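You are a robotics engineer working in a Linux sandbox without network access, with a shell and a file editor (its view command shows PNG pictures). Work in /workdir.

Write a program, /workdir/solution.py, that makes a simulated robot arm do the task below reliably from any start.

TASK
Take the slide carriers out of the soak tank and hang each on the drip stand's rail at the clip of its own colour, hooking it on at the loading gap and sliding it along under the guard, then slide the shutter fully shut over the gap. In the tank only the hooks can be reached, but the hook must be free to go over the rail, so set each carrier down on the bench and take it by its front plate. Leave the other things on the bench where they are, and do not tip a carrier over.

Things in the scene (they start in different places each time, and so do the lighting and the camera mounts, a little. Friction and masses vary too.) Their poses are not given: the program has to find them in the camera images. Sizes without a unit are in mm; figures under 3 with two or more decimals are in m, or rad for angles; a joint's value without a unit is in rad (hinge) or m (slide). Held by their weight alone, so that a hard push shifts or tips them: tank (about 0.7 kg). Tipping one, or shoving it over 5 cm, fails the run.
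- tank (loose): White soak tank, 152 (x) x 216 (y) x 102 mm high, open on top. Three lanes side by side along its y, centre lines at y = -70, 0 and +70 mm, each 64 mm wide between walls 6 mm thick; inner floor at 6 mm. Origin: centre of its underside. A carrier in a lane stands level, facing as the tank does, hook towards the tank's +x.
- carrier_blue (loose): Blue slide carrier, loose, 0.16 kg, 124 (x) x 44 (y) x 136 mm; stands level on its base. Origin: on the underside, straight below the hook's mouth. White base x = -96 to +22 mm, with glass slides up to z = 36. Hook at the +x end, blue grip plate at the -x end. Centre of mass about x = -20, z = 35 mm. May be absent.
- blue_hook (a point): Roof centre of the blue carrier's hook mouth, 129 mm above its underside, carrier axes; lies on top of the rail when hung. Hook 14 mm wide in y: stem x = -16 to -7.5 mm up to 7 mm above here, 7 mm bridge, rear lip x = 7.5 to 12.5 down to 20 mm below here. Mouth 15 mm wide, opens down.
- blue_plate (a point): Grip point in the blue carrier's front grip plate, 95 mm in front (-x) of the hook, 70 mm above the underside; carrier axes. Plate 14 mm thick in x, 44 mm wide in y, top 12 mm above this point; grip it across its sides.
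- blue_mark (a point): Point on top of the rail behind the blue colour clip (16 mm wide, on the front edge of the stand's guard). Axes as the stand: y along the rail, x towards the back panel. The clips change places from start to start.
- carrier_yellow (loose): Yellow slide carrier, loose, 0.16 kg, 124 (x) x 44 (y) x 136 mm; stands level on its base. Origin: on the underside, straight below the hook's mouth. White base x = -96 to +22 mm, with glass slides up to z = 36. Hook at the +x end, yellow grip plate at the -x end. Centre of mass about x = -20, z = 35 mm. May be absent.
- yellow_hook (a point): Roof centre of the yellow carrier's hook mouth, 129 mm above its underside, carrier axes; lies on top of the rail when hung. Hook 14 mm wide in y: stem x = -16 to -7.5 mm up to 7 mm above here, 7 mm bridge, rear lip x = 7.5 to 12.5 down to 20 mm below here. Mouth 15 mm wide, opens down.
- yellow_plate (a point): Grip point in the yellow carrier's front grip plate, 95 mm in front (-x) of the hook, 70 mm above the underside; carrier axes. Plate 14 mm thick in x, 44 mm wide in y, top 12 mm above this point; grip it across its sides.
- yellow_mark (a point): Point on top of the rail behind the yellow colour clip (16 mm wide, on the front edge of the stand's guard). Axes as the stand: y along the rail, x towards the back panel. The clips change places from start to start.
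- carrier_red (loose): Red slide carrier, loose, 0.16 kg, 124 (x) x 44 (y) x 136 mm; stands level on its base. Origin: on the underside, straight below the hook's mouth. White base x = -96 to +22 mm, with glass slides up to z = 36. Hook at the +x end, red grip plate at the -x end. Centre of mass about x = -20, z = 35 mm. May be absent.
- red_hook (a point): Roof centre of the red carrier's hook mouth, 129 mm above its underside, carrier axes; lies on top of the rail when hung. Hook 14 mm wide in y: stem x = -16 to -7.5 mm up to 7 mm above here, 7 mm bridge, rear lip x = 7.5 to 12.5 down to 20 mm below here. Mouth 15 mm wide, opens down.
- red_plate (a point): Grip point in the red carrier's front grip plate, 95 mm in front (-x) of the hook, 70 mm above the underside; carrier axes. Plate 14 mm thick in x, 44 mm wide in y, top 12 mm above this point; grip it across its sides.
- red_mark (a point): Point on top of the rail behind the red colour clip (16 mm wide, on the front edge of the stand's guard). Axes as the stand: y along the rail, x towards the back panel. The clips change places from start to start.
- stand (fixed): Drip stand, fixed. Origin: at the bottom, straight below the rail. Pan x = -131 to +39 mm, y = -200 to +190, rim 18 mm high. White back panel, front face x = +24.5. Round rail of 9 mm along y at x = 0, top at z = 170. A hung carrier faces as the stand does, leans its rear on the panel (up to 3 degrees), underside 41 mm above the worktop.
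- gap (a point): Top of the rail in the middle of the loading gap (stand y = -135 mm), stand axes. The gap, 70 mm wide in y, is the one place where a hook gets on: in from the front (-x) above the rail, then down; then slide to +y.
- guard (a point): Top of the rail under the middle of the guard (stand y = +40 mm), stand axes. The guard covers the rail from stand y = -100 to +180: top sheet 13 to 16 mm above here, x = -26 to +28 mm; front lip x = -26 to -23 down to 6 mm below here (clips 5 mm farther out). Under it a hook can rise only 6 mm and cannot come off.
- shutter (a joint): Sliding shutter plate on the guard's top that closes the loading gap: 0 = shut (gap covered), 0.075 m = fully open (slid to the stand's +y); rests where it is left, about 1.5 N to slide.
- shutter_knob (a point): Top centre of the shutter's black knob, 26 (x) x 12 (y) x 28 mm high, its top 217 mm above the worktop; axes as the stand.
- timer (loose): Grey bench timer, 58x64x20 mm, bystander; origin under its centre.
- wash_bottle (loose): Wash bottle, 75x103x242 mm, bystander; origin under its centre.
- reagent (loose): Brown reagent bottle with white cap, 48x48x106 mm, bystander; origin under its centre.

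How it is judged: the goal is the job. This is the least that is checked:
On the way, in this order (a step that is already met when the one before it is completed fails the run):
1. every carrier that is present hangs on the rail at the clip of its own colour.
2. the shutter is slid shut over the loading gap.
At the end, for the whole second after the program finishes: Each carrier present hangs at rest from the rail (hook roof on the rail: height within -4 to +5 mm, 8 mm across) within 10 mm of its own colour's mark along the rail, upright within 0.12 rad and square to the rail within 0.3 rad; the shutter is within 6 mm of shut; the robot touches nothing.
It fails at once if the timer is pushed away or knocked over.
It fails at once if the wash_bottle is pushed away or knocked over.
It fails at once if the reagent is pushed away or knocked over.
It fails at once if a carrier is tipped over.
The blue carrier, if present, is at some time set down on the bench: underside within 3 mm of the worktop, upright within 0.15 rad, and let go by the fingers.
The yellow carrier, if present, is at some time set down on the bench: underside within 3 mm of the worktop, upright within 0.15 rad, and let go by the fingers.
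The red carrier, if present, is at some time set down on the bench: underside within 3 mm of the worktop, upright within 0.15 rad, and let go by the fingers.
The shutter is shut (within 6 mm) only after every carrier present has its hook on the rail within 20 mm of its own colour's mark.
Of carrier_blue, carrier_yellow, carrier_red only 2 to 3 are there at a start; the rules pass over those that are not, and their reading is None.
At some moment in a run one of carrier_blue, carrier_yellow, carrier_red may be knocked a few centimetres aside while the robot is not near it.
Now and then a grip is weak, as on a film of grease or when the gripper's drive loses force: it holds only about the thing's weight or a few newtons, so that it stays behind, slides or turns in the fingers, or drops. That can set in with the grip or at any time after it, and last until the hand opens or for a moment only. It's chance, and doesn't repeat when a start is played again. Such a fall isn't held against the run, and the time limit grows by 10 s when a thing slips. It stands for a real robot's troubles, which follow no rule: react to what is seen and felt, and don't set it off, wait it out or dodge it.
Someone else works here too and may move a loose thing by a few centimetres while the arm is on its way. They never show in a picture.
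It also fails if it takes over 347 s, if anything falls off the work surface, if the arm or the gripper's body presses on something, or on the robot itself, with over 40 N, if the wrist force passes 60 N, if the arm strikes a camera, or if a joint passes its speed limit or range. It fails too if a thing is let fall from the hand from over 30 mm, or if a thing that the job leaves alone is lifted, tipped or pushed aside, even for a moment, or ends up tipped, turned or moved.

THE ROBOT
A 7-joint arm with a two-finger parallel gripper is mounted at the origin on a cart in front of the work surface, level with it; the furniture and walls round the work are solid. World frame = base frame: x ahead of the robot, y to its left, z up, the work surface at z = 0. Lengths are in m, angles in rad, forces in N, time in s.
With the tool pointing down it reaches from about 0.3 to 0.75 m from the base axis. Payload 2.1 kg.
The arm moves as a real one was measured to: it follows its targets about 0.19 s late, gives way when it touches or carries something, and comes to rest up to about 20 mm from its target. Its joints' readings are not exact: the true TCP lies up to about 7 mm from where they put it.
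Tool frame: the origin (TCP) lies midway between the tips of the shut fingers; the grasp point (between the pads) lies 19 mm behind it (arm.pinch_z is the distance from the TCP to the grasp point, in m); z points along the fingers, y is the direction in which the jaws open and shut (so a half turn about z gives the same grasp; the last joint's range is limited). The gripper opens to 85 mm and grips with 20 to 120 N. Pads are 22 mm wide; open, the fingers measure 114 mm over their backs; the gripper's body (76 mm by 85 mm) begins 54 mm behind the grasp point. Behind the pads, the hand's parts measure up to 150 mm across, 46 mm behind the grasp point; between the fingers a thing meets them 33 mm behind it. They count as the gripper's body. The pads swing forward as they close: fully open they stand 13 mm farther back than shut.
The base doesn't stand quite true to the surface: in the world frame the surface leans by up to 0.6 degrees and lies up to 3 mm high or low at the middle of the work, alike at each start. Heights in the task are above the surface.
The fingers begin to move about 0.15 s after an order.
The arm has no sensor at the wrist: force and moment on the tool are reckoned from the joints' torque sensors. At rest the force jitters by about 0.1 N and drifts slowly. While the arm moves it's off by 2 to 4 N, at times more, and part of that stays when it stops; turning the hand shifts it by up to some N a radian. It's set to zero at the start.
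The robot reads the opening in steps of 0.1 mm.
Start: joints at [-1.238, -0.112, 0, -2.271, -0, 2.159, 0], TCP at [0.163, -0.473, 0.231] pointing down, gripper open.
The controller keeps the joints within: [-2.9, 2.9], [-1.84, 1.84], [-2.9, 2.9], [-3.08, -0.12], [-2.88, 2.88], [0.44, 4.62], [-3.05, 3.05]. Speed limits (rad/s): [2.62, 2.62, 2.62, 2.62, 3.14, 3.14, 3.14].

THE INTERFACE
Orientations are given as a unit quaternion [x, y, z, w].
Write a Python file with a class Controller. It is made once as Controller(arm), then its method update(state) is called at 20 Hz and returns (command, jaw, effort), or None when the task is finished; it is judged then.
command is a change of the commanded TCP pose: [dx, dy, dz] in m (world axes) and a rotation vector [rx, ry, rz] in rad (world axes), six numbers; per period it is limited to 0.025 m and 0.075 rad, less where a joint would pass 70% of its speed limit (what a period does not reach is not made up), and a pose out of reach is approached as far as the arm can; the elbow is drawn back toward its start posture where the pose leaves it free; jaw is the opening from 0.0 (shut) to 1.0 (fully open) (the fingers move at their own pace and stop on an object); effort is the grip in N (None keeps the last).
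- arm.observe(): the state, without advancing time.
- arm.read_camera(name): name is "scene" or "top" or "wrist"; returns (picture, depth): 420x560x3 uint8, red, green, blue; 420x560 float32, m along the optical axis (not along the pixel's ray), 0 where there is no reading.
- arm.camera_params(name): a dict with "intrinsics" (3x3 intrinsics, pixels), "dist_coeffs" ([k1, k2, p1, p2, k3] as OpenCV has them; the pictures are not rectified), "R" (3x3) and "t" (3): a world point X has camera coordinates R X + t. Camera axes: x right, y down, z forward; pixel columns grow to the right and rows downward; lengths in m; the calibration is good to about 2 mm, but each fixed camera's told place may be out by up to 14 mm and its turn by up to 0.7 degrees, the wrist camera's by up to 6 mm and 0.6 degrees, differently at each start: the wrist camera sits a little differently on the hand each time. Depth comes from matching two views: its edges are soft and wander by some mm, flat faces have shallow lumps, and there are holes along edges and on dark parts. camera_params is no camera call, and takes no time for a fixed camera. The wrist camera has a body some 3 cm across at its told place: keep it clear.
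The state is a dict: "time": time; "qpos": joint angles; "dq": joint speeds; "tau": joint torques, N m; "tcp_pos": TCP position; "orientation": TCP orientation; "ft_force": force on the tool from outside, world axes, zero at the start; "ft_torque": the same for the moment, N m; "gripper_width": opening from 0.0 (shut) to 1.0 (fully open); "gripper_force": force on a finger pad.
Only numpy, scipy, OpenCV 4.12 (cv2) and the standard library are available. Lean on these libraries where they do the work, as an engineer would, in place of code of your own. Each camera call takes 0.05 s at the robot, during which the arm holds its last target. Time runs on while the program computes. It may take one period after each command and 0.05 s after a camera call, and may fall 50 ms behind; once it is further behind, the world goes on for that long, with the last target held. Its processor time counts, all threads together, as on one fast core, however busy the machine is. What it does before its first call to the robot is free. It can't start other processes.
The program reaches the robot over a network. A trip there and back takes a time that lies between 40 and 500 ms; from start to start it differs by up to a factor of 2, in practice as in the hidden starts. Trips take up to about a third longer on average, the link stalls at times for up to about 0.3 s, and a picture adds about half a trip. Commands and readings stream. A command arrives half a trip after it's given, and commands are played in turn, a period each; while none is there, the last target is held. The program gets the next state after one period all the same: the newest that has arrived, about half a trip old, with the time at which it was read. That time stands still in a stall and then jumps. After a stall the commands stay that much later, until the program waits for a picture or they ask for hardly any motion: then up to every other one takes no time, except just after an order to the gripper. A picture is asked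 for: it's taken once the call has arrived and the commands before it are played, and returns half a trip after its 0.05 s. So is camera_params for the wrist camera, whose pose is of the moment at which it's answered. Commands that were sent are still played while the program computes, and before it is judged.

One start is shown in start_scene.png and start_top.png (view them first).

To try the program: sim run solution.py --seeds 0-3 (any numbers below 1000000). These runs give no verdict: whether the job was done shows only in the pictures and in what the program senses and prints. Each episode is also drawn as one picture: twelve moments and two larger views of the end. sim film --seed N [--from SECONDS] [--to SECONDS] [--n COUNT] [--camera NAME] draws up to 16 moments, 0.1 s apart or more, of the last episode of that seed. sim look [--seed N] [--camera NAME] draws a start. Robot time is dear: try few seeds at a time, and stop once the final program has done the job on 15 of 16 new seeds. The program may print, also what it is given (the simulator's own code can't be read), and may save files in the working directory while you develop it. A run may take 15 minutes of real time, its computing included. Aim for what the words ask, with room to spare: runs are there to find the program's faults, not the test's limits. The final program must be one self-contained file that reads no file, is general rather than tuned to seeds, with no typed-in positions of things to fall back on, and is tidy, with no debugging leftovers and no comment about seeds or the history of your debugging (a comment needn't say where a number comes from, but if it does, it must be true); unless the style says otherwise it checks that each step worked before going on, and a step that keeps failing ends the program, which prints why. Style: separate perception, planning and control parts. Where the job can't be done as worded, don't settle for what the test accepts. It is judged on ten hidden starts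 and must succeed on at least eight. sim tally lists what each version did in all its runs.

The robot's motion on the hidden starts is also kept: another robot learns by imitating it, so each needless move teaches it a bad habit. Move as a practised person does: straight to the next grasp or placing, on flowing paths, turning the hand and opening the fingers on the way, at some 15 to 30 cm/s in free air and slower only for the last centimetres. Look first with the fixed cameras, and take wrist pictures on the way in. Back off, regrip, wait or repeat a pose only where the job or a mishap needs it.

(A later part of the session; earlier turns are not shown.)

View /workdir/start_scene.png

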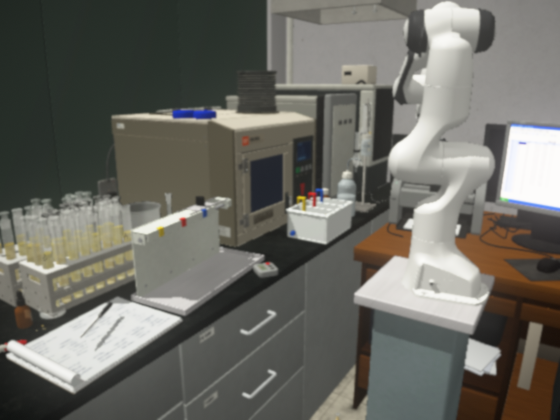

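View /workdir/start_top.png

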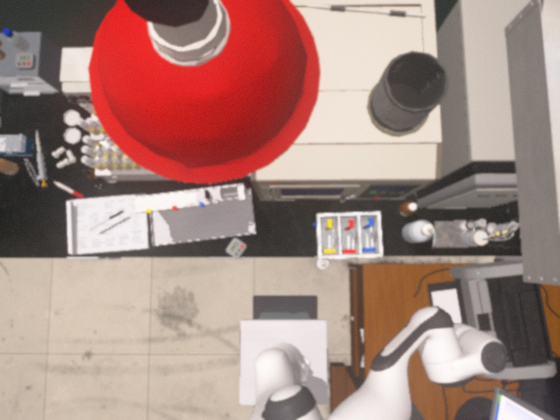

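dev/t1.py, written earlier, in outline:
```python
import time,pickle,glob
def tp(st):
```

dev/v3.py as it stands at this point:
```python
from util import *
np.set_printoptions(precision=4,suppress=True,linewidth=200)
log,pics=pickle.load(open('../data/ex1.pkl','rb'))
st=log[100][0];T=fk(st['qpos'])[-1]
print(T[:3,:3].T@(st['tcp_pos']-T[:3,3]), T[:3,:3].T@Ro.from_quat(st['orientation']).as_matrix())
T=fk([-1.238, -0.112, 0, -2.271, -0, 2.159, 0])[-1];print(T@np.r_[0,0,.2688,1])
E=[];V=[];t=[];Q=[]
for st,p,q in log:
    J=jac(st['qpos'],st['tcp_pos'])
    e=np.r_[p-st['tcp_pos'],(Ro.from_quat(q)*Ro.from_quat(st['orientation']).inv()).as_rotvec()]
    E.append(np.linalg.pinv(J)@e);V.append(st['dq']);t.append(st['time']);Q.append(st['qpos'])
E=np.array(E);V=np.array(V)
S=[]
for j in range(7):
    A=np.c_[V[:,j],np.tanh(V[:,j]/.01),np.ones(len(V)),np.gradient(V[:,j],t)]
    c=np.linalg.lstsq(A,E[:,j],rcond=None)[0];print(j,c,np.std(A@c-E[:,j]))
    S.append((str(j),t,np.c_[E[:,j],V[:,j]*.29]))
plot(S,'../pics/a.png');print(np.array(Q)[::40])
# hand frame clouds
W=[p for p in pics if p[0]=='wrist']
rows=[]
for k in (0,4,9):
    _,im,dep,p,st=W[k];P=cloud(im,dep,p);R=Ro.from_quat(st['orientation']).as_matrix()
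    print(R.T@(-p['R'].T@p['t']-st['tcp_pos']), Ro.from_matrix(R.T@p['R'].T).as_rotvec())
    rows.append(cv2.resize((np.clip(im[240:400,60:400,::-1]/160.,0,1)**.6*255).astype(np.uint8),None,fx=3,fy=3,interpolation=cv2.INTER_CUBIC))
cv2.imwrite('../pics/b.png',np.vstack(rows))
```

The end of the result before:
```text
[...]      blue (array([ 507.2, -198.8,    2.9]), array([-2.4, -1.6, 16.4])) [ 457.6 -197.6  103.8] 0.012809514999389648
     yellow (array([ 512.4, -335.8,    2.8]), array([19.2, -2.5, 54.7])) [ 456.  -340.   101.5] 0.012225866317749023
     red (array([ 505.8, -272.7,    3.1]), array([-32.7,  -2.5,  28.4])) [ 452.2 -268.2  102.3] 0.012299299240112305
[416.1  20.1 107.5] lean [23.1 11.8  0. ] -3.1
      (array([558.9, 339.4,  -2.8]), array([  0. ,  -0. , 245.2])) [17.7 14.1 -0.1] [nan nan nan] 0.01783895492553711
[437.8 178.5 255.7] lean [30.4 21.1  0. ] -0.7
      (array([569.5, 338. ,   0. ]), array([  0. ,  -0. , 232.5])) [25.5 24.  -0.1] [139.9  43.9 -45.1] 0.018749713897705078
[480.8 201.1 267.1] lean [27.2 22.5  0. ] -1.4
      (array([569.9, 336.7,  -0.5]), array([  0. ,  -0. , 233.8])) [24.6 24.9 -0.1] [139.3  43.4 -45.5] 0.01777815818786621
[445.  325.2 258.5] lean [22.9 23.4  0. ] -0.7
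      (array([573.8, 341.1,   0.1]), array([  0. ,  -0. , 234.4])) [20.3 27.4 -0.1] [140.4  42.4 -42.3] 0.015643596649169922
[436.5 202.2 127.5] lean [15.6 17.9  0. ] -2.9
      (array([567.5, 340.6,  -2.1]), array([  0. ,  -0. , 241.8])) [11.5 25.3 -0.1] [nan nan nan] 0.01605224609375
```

```bash
cd /workdir/dev; cat >> t1.py <<'E'
def draw(v,T,B,I,s,col=(0,255,0),off=(0,0)):
    for c,h in zip(B.centre,B.half):
        for ax in range(3):
            for a in(-1,1):
                for b in(-1,1):
                    p=np.zeros((12,3));p[:,ax]=np.linspace(-1,1,12);p[:,(ax+1)%3]=a;p[:,(ax+2)%3]=b
                    X=to_local(v.pose,to_world(T,c+p*h))
                    if (X[:,2]<.03).any(): continue
                    u=(v.camera.project(X)+.5-off)*s-.5
                    cv2.polylines(I,[(u*16).clip(-1e6,1e6).astype(np.int32)],False,col,1,cv2.LINE_AA,4)
    return I
def big(im,s): return cv2.resize(im[...,::-1],None,fx=s,fy=s,interpolation=cv2.INTER_CUBIC)
E
cat > t2.py <<'E'
from t1 import *
rows=[];r2=[]
for f in sorted(glob.glob('../data/g*.pkl'))[:4]:
    d=pickle.load(open(f,'rb'))
    im,dep,p=d['top'];c=Camera(p);v=View(c,im,dep,c.pose,(.5,.1,0));v.level();S=find_stand(v)
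    I=draw(v,S,STAND,big(im[160:260,100:270],5),5,off=(100,160))
    edges = ((cv2.Canny(v.grey, 2*v.bench_grey+30, 2 * (2*v.bench_grey+30), L2gradient=True) > 0) & (cv2.erode(v.grey, window(7)) < 1.3 * v.bench_grey + 8))
    for y,x in np.argwhere(edges[160:260,100:270]): I[y*5+1:y*5+4,x*5+1:x*5+4]=(0,0,255)
    im,dep,p=d['wrist'];c=Camera(p);M=inverse(tp(d['st']))@c.pose;M2=calibrate_mount(c,M,im)
    v=View(c,im,dep,M2,(0,0,0));J=big((255*(im[250:375,80:380]/255)**.5).astype(np.uint8),4)
    draw(v,np.eye(4),Boxes((-11,-11,43.8,48.4,-50.5,-13),(-11,-11,-48.4,-43.8,-50.5,-13)),J,4,off=(80,250))
    rows.append(np.hstack([I,J]))
cv2.imwrite('../pics/a.png',np.vstack(rows))
E
python3 t2.py
```

View /workdir/pics/a.png

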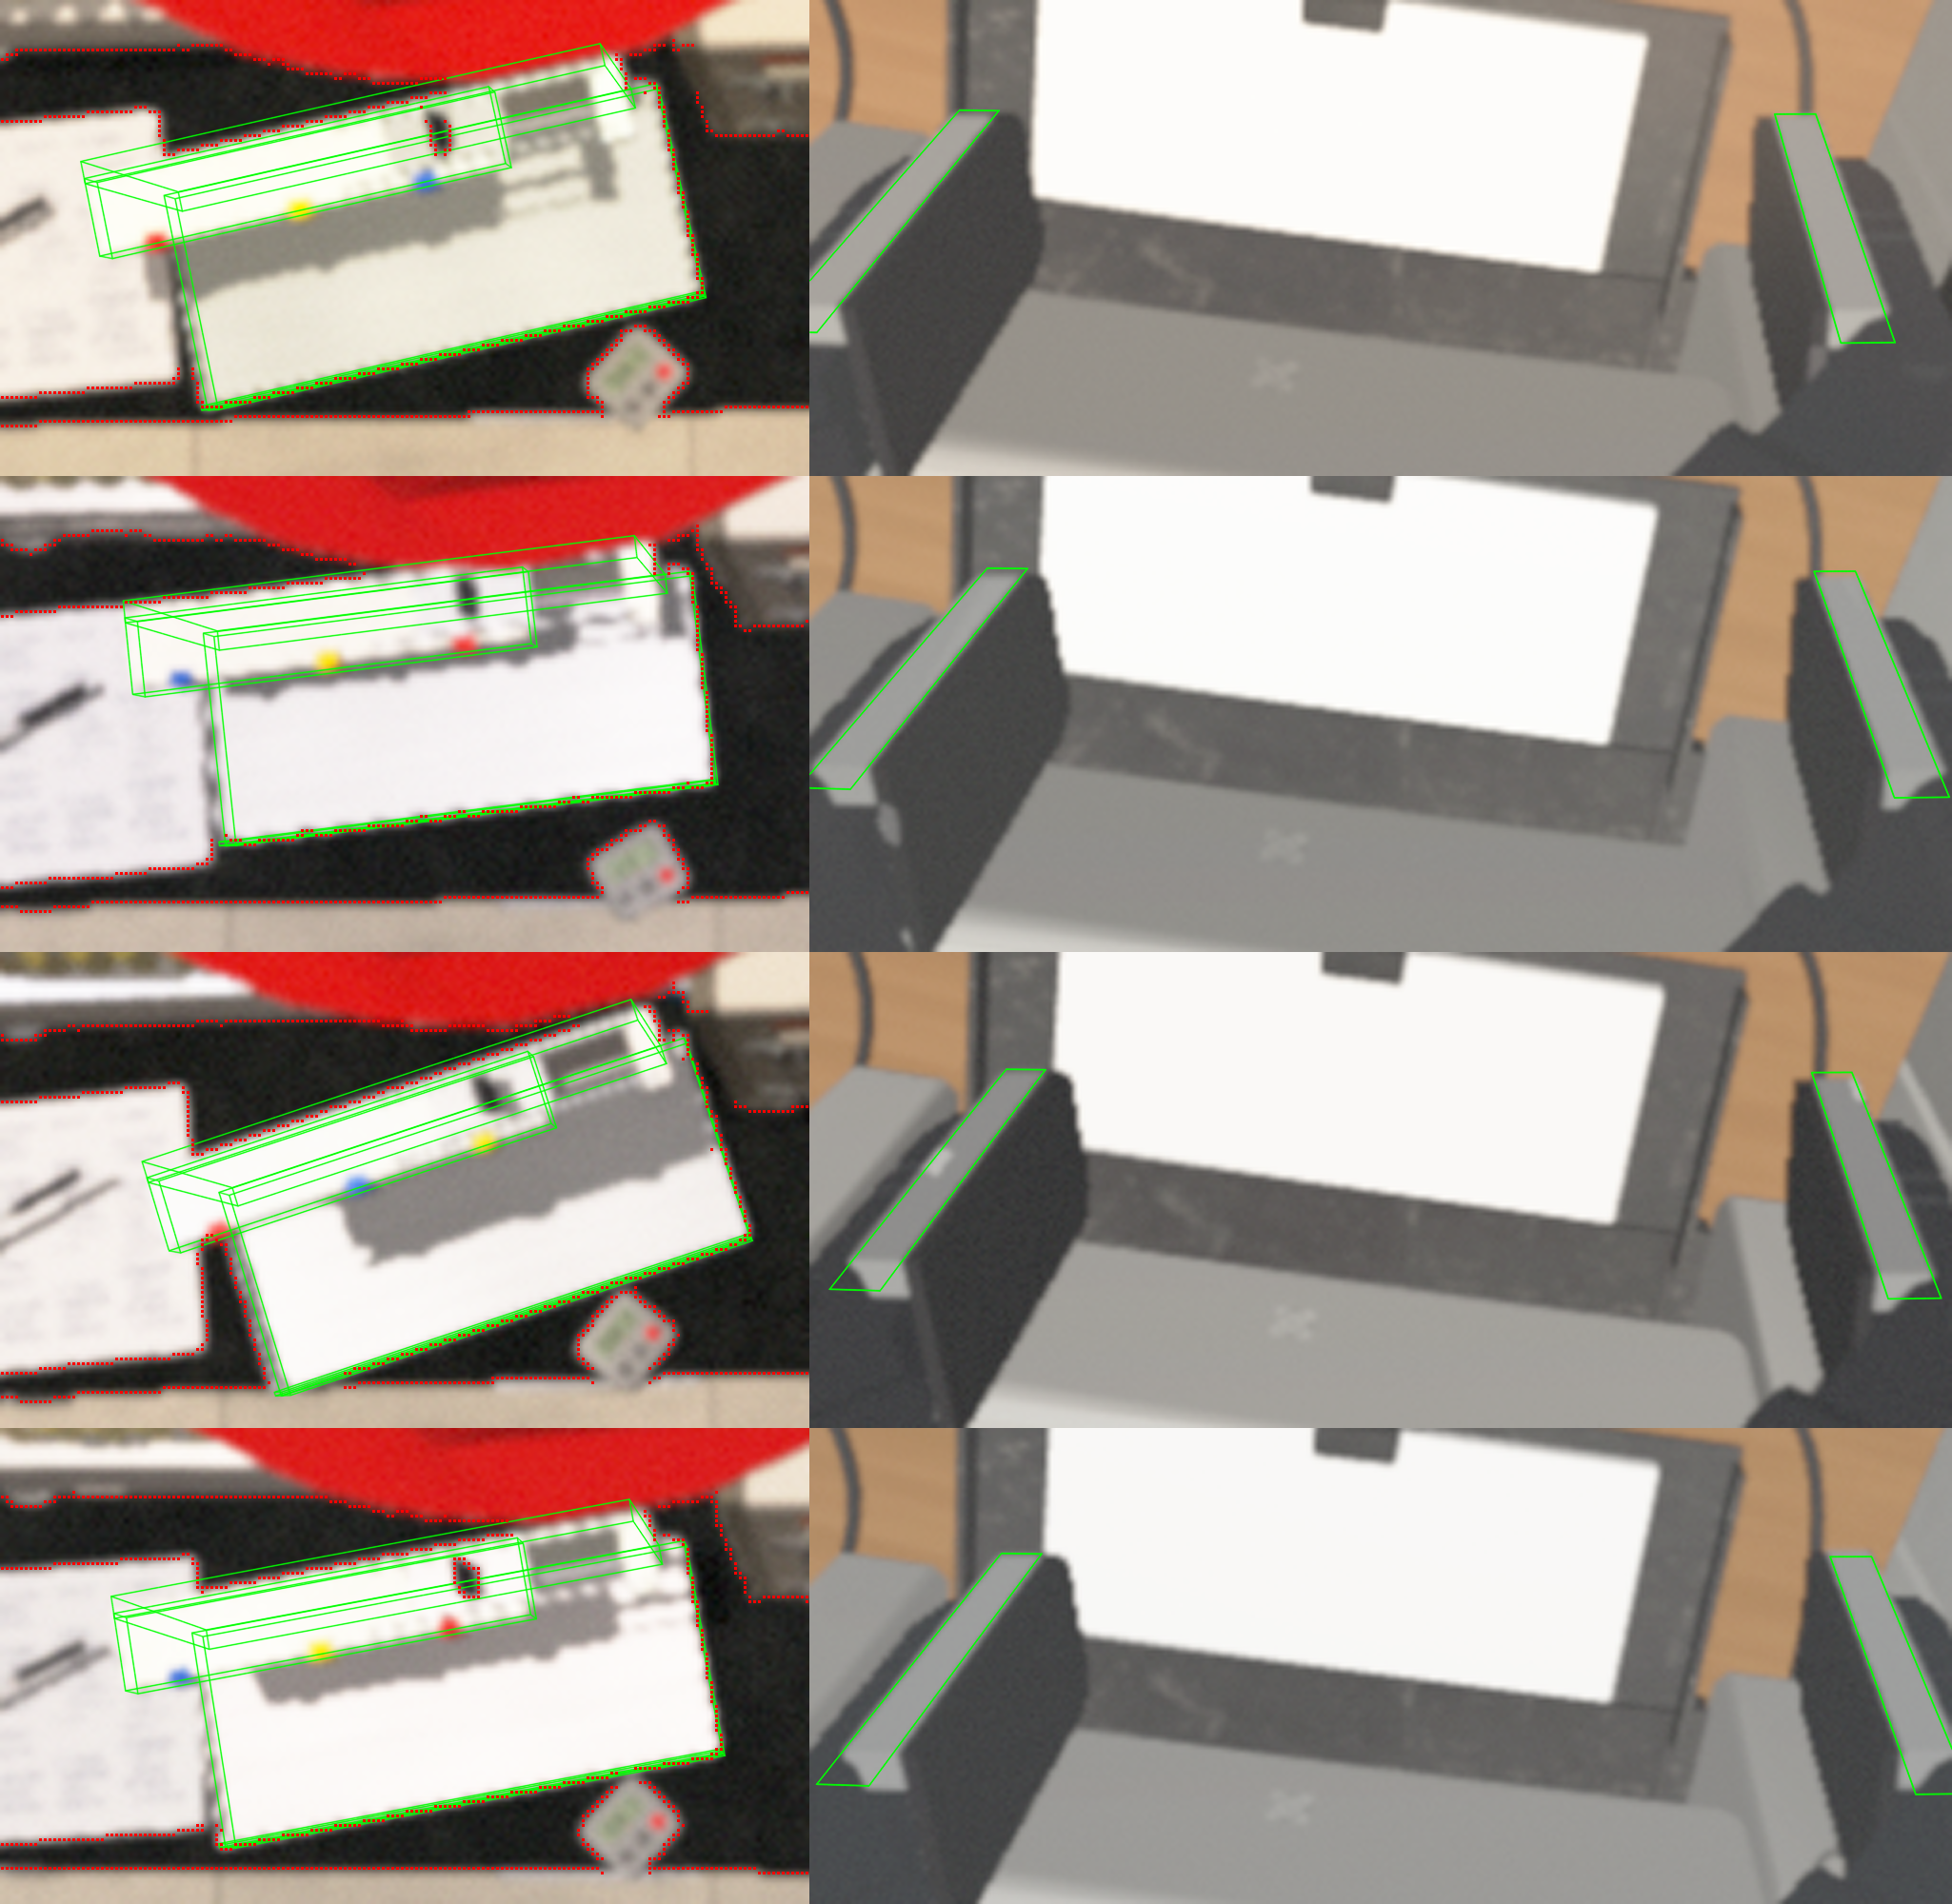

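```bash
cd /workdir/dev; cat > t3.py <<'E'
from t1 import *
log,pics=pickle.load(open('../data/ex1.pkl','rb'))
W=[p for p in pics if p[0]=='wrist']
_,im,dep,p,st=W[0];c=Camera(p);M0=inverse(tp(st))@c.pose;M=calibrate_mount(c,M0,im);print((M-M0)[:3,3]*1e3, repr(M0.round(5).tolist()))
out=[]
for k in (0,4,9):
    im=W[k][1];z,y=np.meshgrid(np.arange(10,-60,-.1),np.arange(-60,60,.2),indexing='ij')
    u=c.project(to_local(M,np.dstack([np.full_like(y,-11),y,z])*MM)).astype(np.float32)
    I=cv2.remap((255*(im[...,::-1]/255)**.5).astype(np.uint8),u[...,0],u[...,1],cv2.INTER_CUBIC)
    for zz in range(10,-60,-10): cv2.line(I,(0,(10-zz)*10),(600,(10-zz)*10),(0,255,0));cv2.putText(I,str(zz),(0,(10-zz)*10),0,.5,(0,0,255))
    out.append(I)
cv2.imwrite('../pics/a.png',np.hstack(out))
E
python3 t3.py
```

View /workdir/pics/a.png

```text
[-1.2 -3.8  7.4] [[-0.00055, 0.94762, 0.31941, -0.08272], [-1.0, -0.00067, 0.00026, -0.01742], [0.00046, -0.31941, 0.94762, -0.14412], [0.0, 0.0, 0.0, 1.0]]
```

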